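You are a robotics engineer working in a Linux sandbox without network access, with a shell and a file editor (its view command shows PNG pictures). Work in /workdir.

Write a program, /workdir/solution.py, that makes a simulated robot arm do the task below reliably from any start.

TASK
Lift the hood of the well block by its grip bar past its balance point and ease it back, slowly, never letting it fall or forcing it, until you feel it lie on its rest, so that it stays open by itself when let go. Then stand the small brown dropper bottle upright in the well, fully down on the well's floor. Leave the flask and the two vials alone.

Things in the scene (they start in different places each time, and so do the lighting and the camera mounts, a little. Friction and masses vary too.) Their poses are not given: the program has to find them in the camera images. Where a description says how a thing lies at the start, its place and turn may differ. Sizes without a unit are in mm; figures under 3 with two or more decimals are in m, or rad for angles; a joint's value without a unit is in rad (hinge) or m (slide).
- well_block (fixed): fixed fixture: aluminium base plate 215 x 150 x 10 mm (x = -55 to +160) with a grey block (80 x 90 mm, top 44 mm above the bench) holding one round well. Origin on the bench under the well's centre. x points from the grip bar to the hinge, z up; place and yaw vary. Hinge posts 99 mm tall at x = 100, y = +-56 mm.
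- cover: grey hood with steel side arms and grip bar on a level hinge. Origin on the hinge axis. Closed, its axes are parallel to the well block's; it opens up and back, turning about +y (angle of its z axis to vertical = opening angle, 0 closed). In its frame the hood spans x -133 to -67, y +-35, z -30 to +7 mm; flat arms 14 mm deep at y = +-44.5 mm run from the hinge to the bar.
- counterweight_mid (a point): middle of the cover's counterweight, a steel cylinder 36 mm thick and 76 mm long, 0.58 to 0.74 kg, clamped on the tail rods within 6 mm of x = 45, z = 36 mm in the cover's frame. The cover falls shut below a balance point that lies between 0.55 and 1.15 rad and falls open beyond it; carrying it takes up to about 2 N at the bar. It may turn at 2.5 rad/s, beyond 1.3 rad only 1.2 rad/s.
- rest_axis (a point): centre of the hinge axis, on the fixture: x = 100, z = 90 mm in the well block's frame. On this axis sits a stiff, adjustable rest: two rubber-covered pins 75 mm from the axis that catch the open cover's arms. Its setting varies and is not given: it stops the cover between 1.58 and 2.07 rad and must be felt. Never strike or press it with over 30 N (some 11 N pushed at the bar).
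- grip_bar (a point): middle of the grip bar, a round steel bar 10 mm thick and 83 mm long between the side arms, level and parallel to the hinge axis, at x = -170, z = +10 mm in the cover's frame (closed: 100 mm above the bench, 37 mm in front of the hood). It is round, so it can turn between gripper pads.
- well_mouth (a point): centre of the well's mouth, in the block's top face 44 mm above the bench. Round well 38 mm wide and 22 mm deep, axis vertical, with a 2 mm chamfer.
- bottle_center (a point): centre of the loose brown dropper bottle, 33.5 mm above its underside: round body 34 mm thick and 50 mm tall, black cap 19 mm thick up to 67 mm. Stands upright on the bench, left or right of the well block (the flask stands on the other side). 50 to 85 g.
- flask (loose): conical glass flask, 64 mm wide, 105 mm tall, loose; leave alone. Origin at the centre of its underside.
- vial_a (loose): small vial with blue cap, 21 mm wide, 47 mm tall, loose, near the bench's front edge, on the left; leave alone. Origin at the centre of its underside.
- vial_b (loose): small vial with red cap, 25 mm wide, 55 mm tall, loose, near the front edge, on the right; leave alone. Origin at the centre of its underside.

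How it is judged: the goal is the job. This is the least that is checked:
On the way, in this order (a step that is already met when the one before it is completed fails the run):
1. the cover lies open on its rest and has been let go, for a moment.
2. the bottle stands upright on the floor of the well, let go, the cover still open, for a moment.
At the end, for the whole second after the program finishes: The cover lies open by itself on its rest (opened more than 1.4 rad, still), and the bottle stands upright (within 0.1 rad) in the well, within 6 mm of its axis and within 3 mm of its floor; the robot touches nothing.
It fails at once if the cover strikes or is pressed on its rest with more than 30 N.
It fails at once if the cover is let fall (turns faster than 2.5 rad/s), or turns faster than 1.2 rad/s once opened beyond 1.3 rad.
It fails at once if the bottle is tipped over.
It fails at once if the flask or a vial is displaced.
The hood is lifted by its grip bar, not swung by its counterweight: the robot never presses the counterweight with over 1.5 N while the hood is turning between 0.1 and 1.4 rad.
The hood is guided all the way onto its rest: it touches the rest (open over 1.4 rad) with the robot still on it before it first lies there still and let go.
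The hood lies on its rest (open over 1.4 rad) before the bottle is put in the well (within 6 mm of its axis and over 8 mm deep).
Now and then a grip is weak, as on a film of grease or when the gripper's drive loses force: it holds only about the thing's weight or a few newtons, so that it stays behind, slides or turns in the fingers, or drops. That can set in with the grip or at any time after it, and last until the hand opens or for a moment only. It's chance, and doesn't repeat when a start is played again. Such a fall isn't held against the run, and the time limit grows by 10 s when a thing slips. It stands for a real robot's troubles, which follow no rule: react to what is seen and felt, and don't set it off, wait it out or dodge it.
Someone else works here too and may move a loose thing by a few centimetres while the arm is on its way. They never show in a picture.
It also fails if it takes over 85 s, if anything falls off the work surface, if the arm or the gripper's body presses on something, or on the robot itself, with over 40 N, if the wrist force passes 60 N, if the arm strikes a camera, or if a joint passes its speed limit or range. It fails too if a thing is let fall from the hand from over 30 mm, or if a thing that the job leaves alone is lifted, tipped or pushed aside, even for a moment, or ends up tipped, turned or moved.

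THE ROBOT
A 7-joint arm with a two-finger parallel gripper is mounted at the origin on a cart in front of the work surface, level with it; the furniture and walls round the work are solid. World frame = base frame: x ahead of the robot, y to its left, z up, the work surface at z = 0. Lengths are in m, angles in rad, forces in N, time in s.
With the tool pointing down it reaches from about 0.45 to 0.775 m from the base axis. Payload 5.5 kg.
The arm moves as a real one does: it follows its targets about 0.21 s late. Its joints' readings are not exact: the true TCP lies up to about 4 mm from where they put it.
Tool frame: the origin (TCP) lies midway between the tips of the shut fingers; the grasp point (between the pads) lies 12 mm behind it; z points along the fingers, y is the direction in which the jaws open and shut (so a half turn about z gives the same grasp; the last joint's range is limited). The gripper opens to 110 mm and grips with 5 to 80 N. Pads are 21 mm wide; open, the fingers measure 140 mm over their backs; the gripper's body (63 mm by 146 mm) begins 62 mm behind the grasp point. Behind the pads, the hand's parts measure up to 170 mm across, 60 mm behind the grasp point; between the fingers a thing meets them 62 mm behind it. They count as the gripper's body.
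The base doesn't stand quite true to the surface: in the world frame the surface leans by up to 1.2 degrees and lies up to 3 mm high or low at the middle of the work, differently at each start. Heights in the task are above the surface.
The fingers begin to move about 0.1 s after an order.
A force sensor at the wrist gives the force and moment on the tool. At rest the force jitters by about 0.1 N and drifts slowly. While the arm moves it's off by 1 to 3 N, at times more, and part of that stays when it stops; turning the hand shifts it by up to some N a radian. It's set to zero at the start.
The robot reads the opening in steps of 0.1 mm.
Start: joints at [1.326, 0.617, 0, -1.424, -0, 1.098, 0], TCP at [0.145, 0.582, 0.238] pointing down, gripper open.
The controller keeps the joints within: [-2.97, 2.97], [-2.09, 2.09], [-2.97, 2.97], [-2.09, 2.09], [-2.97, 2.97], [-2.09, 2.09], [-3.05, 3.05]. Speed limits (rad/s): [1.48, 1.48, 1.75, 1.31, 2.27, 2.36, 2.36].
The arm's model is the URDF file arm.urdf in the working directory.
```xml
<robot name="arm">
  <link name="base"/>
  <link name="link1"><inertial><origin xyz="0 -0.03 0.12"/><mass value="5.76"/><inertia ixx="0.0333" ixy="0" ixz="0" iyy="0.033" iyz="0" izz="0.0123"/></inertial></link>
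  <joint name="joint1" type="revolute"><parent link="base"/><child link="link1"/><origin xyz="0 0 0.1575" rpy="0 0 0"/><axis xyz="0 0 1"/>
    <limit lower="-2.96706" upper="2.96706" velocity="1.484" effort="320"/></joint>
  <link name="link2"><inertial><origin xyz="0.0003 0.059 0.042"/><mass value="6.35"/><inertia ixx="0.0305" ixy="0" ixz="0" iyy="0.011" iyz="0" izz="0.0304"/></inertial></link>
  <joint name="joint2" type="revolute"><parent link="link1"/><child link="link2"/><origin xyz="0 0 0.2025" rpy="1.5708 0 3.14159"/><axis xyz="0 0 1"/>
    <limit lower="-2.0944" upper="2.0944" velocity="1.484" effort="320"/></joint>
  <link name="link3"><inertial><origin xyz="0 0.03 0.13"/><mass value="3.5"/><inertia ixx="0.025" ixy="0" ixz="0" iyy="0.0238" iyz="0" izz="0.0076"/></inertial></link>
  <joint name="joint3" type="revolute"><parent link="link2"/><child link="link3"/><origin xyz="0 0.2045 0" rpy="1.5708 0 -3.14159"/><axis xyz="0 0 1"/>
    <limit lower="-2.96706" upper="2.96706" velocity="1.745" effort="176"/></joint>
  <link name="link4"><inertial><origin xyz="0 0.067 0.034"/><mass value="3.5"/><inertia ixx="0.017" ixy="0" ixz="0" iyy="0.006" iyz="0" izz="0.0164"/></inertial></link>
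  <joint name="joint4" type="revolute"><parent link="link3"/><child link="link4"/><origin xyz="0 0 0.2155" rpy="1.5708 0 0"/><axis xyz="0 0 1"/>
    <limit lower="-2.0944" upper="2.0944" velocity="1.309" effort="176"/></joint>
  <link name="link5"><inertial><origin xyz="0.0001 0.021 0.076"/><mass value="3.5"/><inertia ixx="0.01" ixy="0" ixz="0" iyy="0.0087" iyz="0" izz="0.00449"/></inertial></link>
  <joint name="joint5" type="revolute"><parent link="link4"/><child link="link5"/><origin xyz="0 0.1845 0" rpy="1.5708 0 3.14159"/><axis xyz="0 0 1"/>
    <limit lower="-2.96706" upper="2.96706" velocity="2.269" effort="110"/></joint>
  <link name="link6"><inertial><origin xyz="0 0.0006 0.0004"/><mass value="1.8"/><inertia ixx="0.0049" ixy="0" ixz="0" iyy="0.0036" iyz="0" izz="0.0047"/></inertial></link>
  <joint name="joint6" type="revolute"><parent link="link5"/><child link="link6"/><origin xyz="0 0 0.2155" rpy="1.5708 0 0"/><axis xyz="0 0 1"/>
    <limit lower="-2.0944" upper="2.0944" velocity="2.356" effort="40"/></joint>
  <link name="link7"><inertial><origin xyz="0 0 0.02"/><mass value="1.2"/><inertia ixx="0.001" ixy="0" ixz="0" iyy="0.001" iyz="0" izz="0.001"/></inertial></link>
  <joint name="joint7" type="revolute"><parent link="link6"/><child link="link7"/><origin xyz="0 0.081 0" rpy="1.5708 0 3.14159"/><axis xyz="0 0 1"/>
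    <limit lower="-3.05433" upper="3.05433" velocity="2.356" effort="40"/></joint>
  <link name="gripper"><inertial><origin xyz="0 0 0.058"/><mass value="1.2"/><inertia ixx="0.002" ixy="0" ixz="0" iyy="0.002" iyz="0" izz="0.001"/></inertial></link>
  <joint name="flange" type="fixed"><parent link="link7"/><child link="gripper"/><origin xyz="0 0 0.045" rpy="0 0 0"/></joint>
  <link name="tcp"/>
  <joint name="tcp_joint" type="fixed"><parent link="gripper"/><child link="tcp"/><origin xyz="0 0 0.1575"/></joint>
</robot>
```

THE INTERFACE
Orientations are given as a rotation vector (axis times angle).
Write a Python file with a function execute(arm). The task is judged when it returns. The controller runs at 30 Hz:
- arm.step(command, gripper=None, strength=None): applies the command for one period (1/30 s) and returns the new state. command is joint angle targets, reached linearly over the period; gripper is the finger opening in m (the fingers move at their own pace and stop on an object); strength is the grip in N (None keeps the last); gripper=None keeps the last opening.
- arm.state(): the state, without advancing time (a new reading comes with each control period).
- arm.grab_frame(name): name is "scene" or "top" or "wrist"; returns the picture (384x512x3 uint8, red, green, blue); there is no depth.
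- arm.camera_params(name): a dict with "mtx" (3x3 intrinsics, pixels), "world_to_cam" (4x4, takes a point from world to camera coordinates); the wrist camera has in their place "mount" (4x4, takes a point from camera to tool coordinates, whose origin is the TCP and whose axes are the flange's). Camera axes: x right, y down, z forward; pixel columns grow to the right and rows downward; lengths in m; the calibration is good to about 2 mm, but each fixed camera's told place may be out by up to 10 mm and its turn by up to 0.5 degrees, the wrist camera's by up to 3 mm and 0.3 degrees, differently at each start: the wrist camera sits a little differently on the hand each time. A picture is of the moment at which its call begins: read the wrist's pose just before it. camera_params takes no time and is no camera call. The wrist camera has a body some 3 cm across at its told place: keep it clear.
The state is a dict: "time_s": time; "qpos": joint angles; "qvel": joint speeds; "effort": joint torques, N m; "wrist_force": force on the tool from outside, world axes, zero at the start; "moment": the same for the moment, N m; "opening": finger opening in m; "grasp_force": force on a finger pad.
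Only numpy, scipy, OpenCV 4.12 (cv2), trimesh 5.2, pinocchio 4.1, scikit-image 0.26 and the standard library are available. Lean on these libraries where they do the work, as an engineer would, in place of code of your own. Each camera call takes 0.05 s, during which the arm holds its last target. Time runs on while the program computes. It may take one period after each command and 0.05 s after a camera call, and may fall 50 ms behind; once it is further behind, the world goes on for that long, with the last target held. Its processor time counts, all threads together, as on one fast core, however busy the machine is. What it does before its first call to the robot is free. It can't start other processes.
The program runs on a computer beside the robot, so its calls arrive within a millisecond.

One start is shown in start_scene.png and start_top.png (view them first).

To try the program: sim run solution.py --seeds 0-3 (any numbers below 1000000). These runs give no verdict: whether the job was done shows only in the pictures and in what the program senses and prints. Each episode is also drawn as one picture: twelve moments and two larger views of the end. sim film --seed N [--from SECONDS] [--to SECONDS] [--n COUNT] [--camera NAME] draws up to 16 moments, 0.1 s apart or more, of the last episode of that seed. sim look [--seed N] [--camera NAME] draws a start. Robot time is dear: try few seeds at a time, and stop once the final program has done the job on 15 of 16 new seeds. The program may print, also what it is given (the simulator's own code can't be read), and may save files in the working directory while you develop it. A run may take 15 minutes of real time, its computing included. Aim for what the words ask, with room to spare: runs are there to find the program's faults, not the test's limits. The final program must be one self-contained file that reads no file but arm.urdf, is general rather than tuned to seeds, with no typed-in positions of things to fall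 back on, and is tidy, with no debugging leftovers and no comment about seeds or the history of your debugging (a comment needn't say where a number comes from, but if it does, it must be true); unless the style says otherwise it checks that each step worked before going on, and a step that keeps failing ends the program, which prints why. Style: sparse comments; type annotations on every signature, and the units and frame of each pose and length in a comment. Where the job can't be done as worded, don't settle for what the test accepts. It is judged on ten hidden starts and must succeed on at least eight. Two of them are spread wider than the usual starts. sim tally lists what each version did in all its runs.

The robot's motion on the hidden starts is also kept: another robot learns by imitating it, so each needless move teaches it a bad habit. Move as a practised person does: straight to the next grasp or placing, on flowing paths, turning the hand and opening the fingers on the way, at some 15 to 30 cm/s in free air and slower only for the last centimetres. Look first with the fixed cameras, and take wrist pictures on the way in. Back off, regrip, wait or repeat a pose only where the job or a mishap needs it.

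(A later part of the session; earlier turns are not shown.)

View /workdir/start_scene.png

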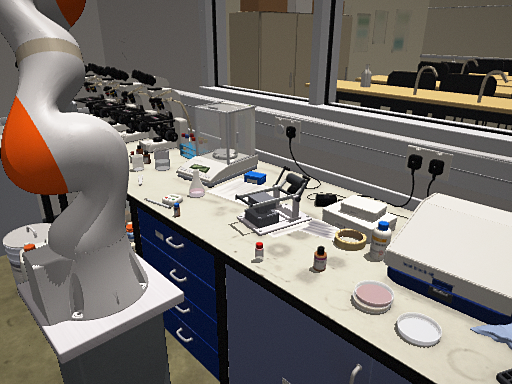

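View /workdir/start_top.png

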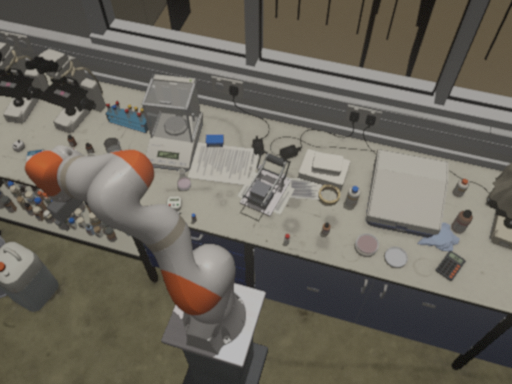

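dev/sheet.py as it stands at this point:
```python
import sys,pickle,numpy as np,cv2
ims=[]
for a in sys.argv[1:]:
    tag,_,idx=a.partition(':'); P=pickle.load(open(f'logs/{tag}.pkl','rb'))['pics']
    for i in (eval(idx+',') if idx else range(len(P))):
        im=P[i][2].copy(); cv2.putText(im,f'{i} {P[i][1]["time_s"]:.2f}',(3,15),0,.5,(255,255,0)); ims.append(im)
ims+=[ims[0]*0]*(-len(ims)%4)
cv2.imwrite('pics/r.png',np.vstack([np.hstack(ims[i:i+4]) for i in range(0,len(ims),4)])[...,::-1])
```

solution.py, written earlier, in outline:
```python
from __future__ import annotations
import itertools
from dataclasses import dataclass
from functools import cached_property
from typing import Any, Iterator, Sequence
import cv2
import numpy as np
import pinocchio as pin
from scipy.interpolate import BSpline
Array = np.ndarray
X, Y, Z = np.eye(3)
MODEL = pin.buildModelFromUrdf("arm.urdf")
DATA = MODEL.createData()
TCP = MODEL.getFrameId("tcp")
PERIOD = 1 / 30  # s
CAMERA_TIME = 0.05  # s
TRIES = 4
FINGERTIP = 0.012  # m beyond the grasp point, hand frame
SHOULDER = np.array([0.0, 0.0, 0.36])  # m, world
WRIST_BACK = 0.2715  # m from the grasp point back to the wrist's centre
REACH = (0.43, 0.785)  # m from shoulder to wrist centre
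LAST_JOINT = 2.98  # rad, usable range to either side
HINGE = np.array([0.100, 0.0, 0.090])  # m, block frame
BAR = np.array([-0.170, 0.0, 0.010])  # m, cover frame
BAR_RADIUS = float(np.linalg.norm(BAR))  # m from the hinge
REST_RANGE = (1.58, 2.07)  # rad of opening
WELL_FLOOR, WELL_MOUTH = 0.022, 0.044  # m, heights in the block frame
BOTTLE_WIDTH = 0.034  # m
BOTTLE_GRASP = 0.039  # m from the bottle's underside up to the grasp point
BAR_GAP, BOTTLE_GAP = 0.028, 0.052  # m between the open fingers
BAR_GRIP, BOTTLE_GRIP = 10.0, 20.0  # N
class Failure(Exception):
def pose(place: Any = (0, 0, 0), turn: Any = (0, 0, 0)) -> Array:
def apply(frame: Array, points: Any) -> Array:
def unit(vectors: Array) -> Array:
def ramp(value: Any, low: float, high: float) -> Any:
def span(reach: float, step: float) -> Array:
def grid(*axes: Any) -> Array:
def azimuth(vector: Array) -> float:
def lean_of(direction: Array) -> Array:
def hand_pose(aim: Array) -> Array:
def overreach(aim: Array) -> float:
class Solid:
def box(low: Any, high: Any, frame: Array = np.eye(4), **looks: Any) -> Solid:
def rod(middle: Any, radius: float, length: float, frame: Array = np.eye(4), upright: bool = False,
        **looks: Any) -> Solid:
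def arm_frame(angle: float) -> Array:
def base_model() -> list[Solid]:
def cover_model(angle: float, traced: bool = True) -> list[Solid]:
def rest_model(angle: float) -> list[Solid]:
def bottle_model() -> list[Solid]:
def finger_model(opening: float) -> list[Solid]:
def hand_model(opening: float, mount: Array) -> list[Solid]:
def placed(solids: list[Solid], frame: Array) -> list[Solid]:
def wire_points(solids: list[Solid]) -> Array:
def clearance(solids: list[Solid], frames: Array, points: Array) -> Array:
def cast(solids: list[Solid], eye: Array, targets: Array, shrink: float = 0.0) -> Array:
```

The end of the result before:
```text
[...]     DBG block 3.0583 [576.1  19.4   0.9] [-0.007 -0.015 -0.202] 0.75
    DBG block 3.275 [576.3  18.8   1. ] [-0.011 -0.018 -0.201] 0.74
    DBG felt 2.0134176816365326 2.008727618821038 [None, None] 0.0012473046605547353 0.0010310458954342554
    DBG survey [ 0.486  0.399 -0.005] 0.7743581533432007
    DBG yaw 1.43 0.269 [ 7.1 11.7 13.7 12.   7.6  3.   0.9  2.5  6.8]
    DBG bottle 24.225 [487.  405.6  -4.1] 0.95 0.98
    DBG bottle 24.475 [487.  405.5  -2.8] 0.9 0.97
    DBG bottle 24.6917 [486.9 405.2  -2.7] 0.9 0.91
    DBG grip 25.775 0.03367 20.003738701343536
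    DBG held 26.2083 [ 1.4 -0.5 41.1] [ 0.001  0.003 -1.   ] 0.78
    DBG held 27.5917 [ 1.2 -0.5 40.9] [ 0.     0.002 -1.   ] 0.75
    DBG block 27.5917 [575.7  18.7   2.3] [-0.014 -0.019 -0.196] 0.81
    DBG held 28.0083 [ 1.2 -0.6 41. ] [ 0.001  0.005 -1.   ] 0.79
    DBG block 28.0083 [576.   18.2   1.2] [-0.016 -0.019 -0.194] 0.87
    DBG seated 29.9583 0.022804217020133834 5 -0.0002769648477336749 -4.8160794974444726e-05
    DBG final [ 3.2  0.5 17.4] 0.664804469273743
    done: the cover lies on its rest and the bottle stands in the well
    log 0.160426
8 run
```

```bash
cd /workdir; python dev/plot.py 0.145404 14 23; python dev/sheet.py 0.145404:1,3,5,7,8,10,11,12,13,14 0.140609:10,13
```

View /workdir/pics/p.png

View /workdir/pics/r.png

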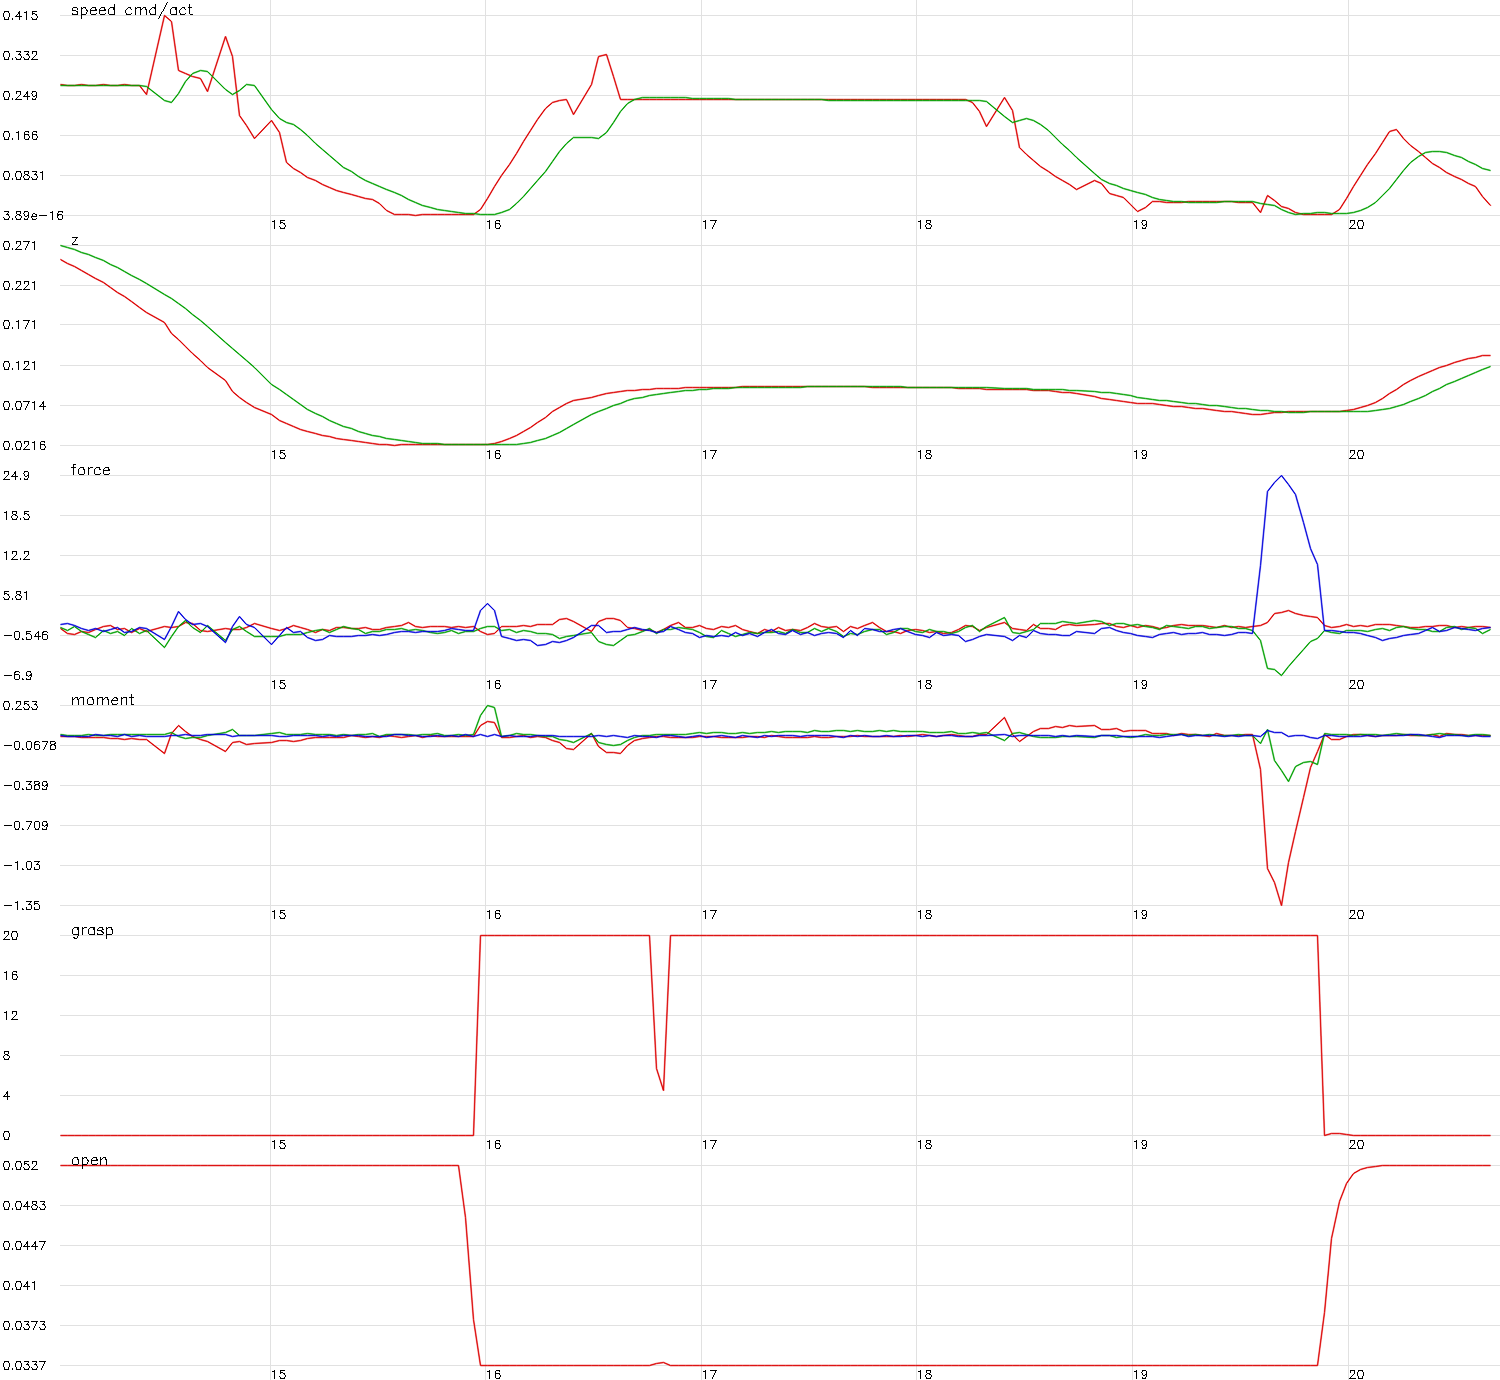

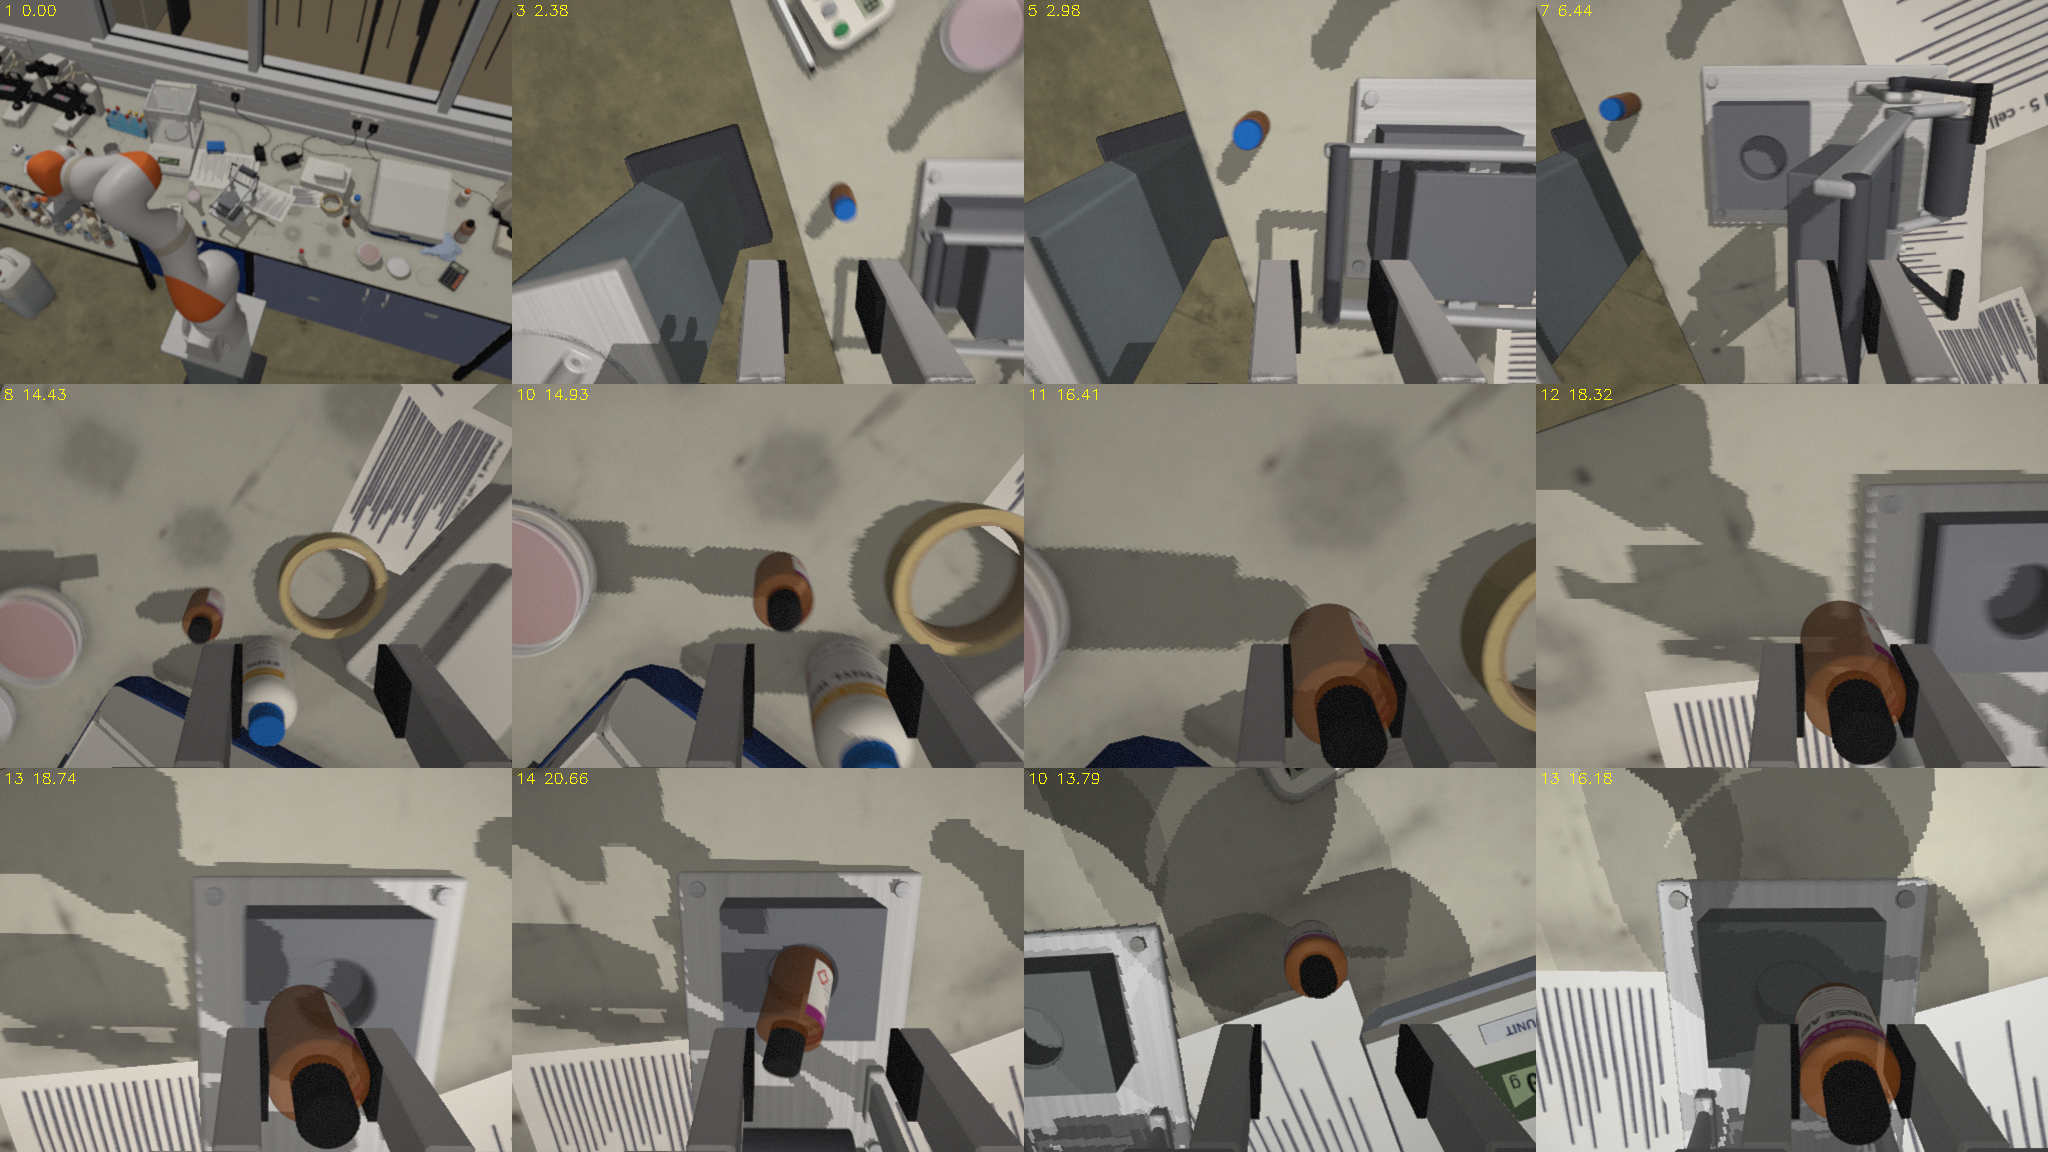

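```bash
cd /workdir; cat > dev/rep.py <<'E'
import sys,pickle,glob; sys.path.insert(0,'.')
import solution as S
from solution import *
np.set_printoptions(suppress=True,linewidth=170,precision=3)
class Fake:
    def __init__(s,d): s.d=d; s.i=0
    def state(s): return s.d['pics'][0][1]
    def camera_params(s,n): return s.d['par'][n]
    def grab_frame(s,n): s.i+=1; assert s.d['pics'][s.i-1][0]==n; return s.d['pics'][s.i-1][2]
def job(tag,n=3):
    d=pickle.load(open(f'logs/{tag}.pkl','rb')); r=Robot(Fake(d)); j=Job(r); j.d=d
    def view(i): r.state=d['pics'][i][1]; r.arm.i=i; return r.wrist_view()
    j.view=view
    for i in range(3,3+n): j.refine_block(view(i))
    return j
S.print=lambda *a:None
def draw(v,pts,s=3,crop=None):
    im=cv2.resize((255*(np.clip(v.image/v.image.max(),0,1))**0.7).astype(np.uint8),None,fx=s,fy=s,interpolation=cv2.INTER_CUBIC)
    P=v.project(pts)
    for p in P:
        if np.abs(p).max()<2000: cv2.circle(im,tuple(np.rint((p+.5)*s-.5).astype(int).tolist()),1,(0,255,0),-1)
    if crop: im=cv2.getRectSubPix(im,crop,tuple((P.mean(0)*s).tolist()))
    return im
def sheet(ims,n):
    ims=ims+[ims[0]*0]*(-len(ims)%n); cv2.imwrite('pics/r.png',np.vstack([np.hstack(ims[i:i+n]) for i in range(0,len(ims),n)])[...,::-1])
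FELT={'0.138747':1.824,'0.167578':1.658,'0.140609':1.674,'0.135405':1.831,'0.144930':1.744,'0.133845':1.979,'0.145404':1.689,'0.160426':2.009}
E
cat > dev/t6.py <<'E'
from rep import *
ims=[];ims2=[]
for tag in ['0.167578','0.135405','0.133845','0.140609']:
    j=job(tag); v=j.view(13); H=j.robot.hand; B=H@pose((0,0,.039),X*np.pi)
    G,q=fit_edges(v,bottle_model(),B,[.003,.003,.005,.001,.001,.001],.0015); print(apply(np.linalg.inv(H),G[:3,3])*1000,q)
    ims.append(draw(v,apply(G,v.trace(bottle_model(),G,.001)[0]),4,(500,720)))
    v=j.view(7); m=rest_model(FELT[tag]); [setattr(s,'traced',True) for s in m]
    ims2.append(draw(v,apply(j.block,v.trace(m,j.block,.002)[0]),3)[150:1100,1036:])
cv2.imwrite('pics/r.png',np.vstack([np.hstack(ims),np.hstack(ims2)])[...,::-1])
E
OMP_NUM_THREADS=1 python dev/t6.py
```

View /workdir/pics/r.png

```text
[ 0.855 -0.686 41.215] 0.7862068965517242
[ 0.391 -0.596 39.41 ] 0.8321678321678322
[ 1.281 -0.401 40.224] 0.7066666666666667
[ 1.22  -0.541 41.628] 0.75
```

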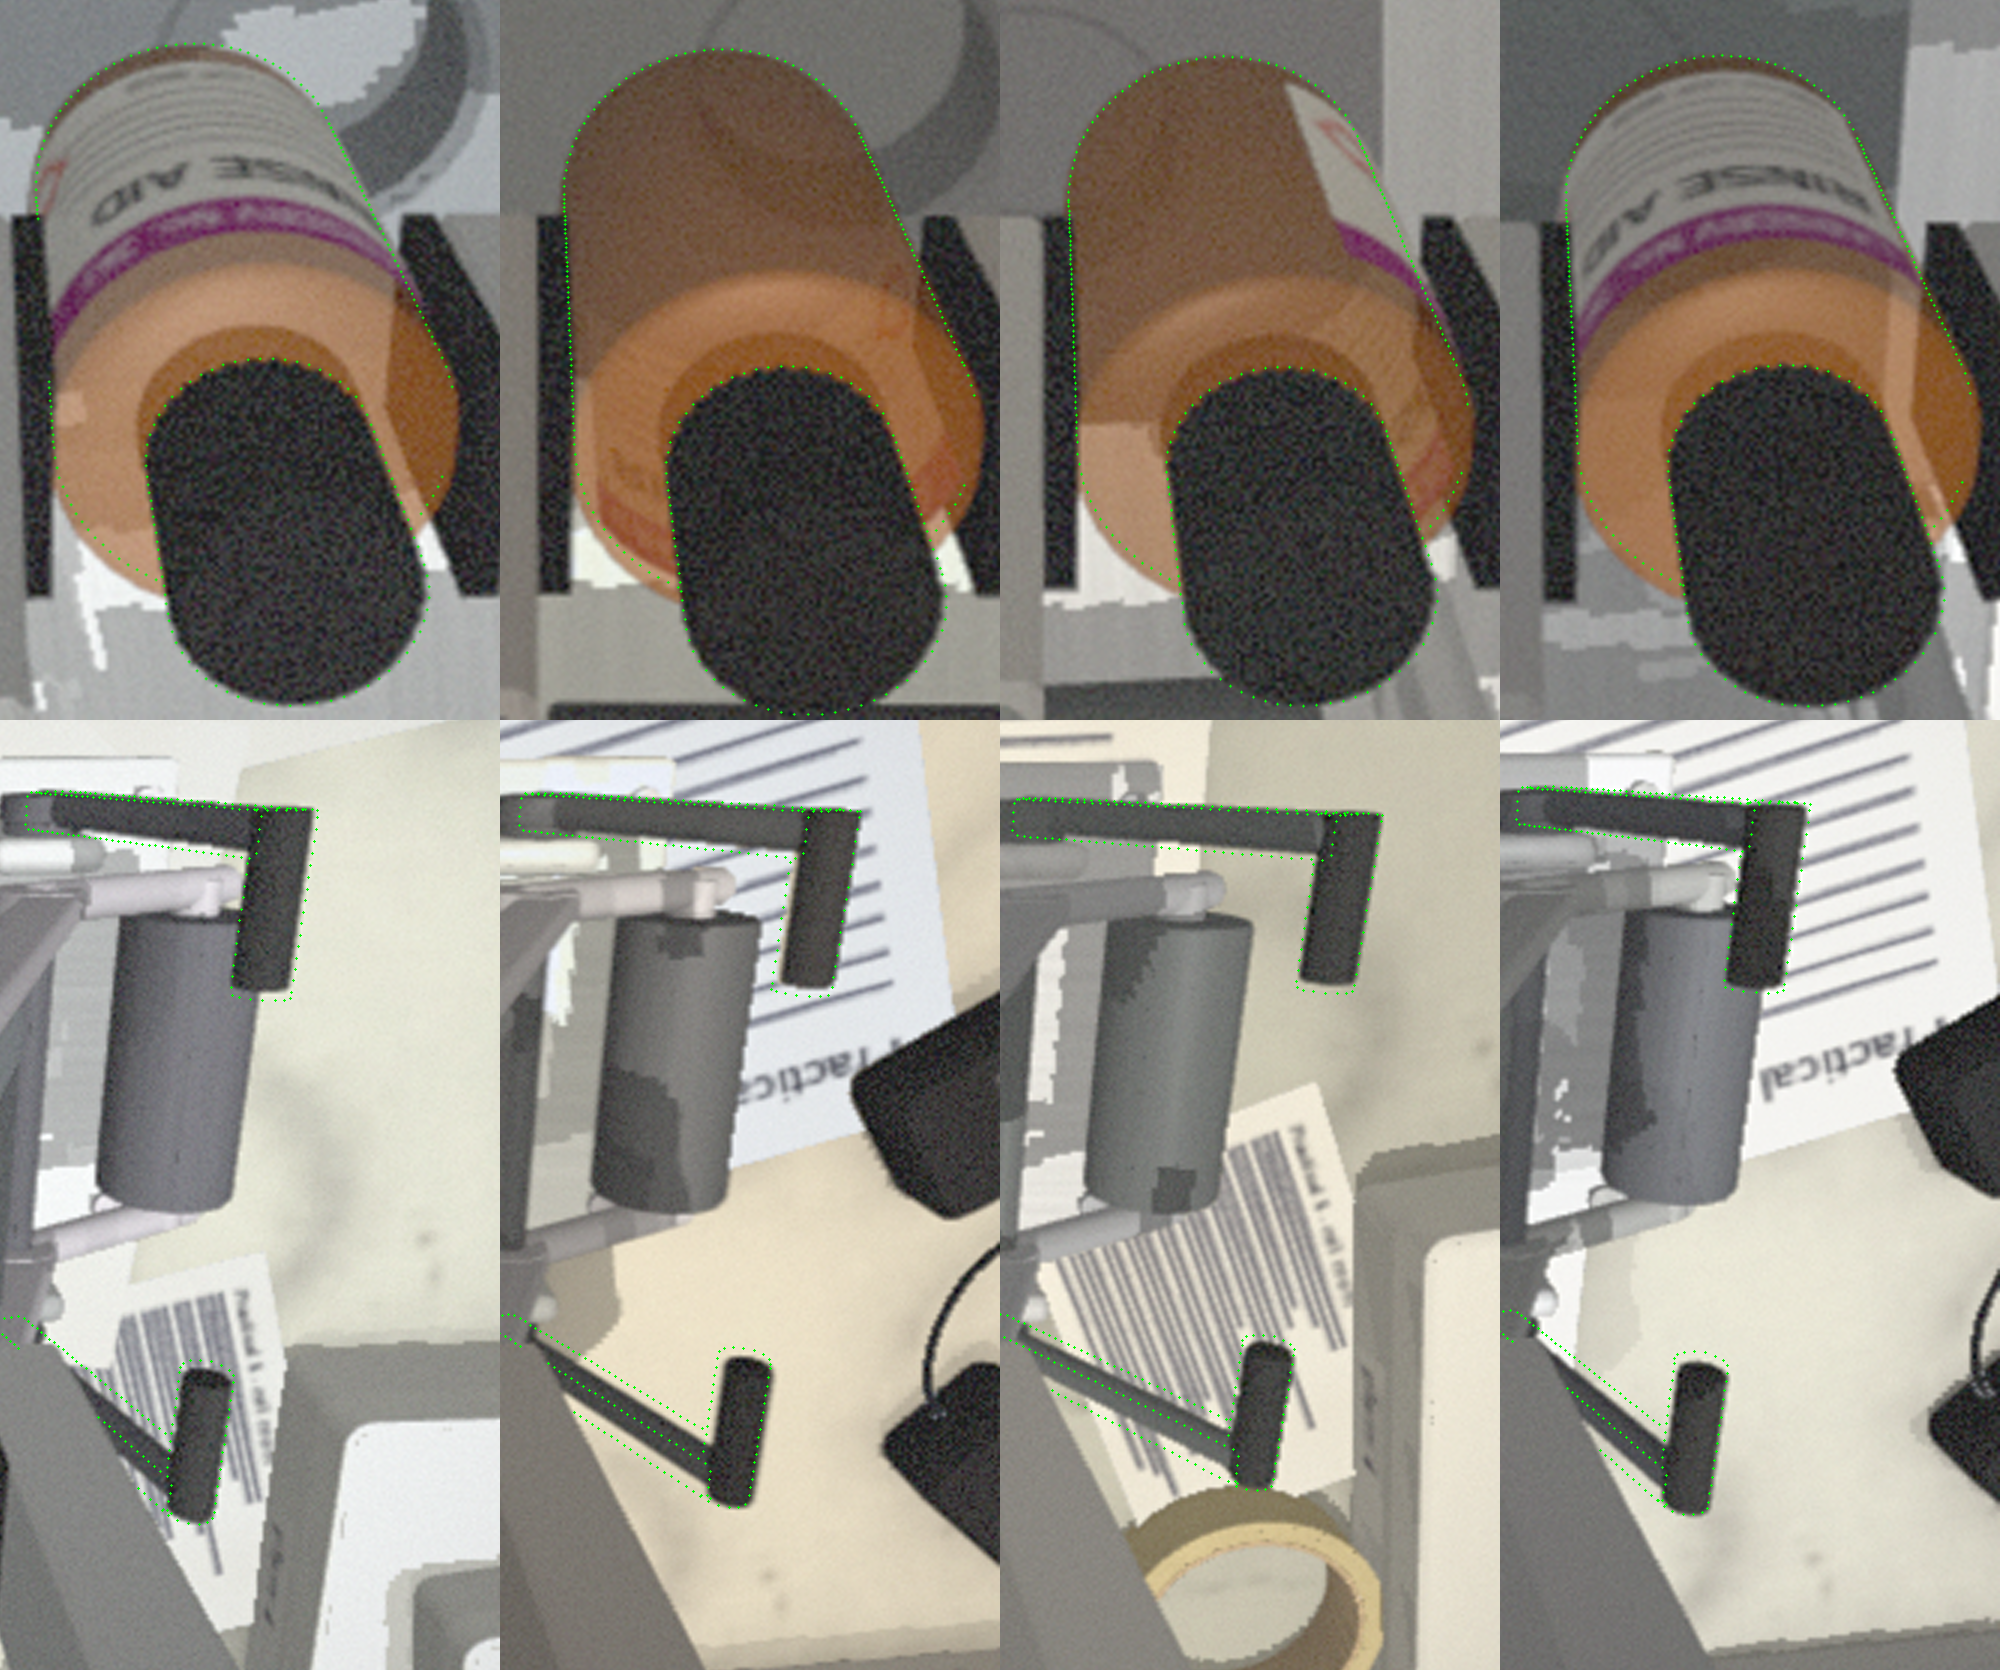

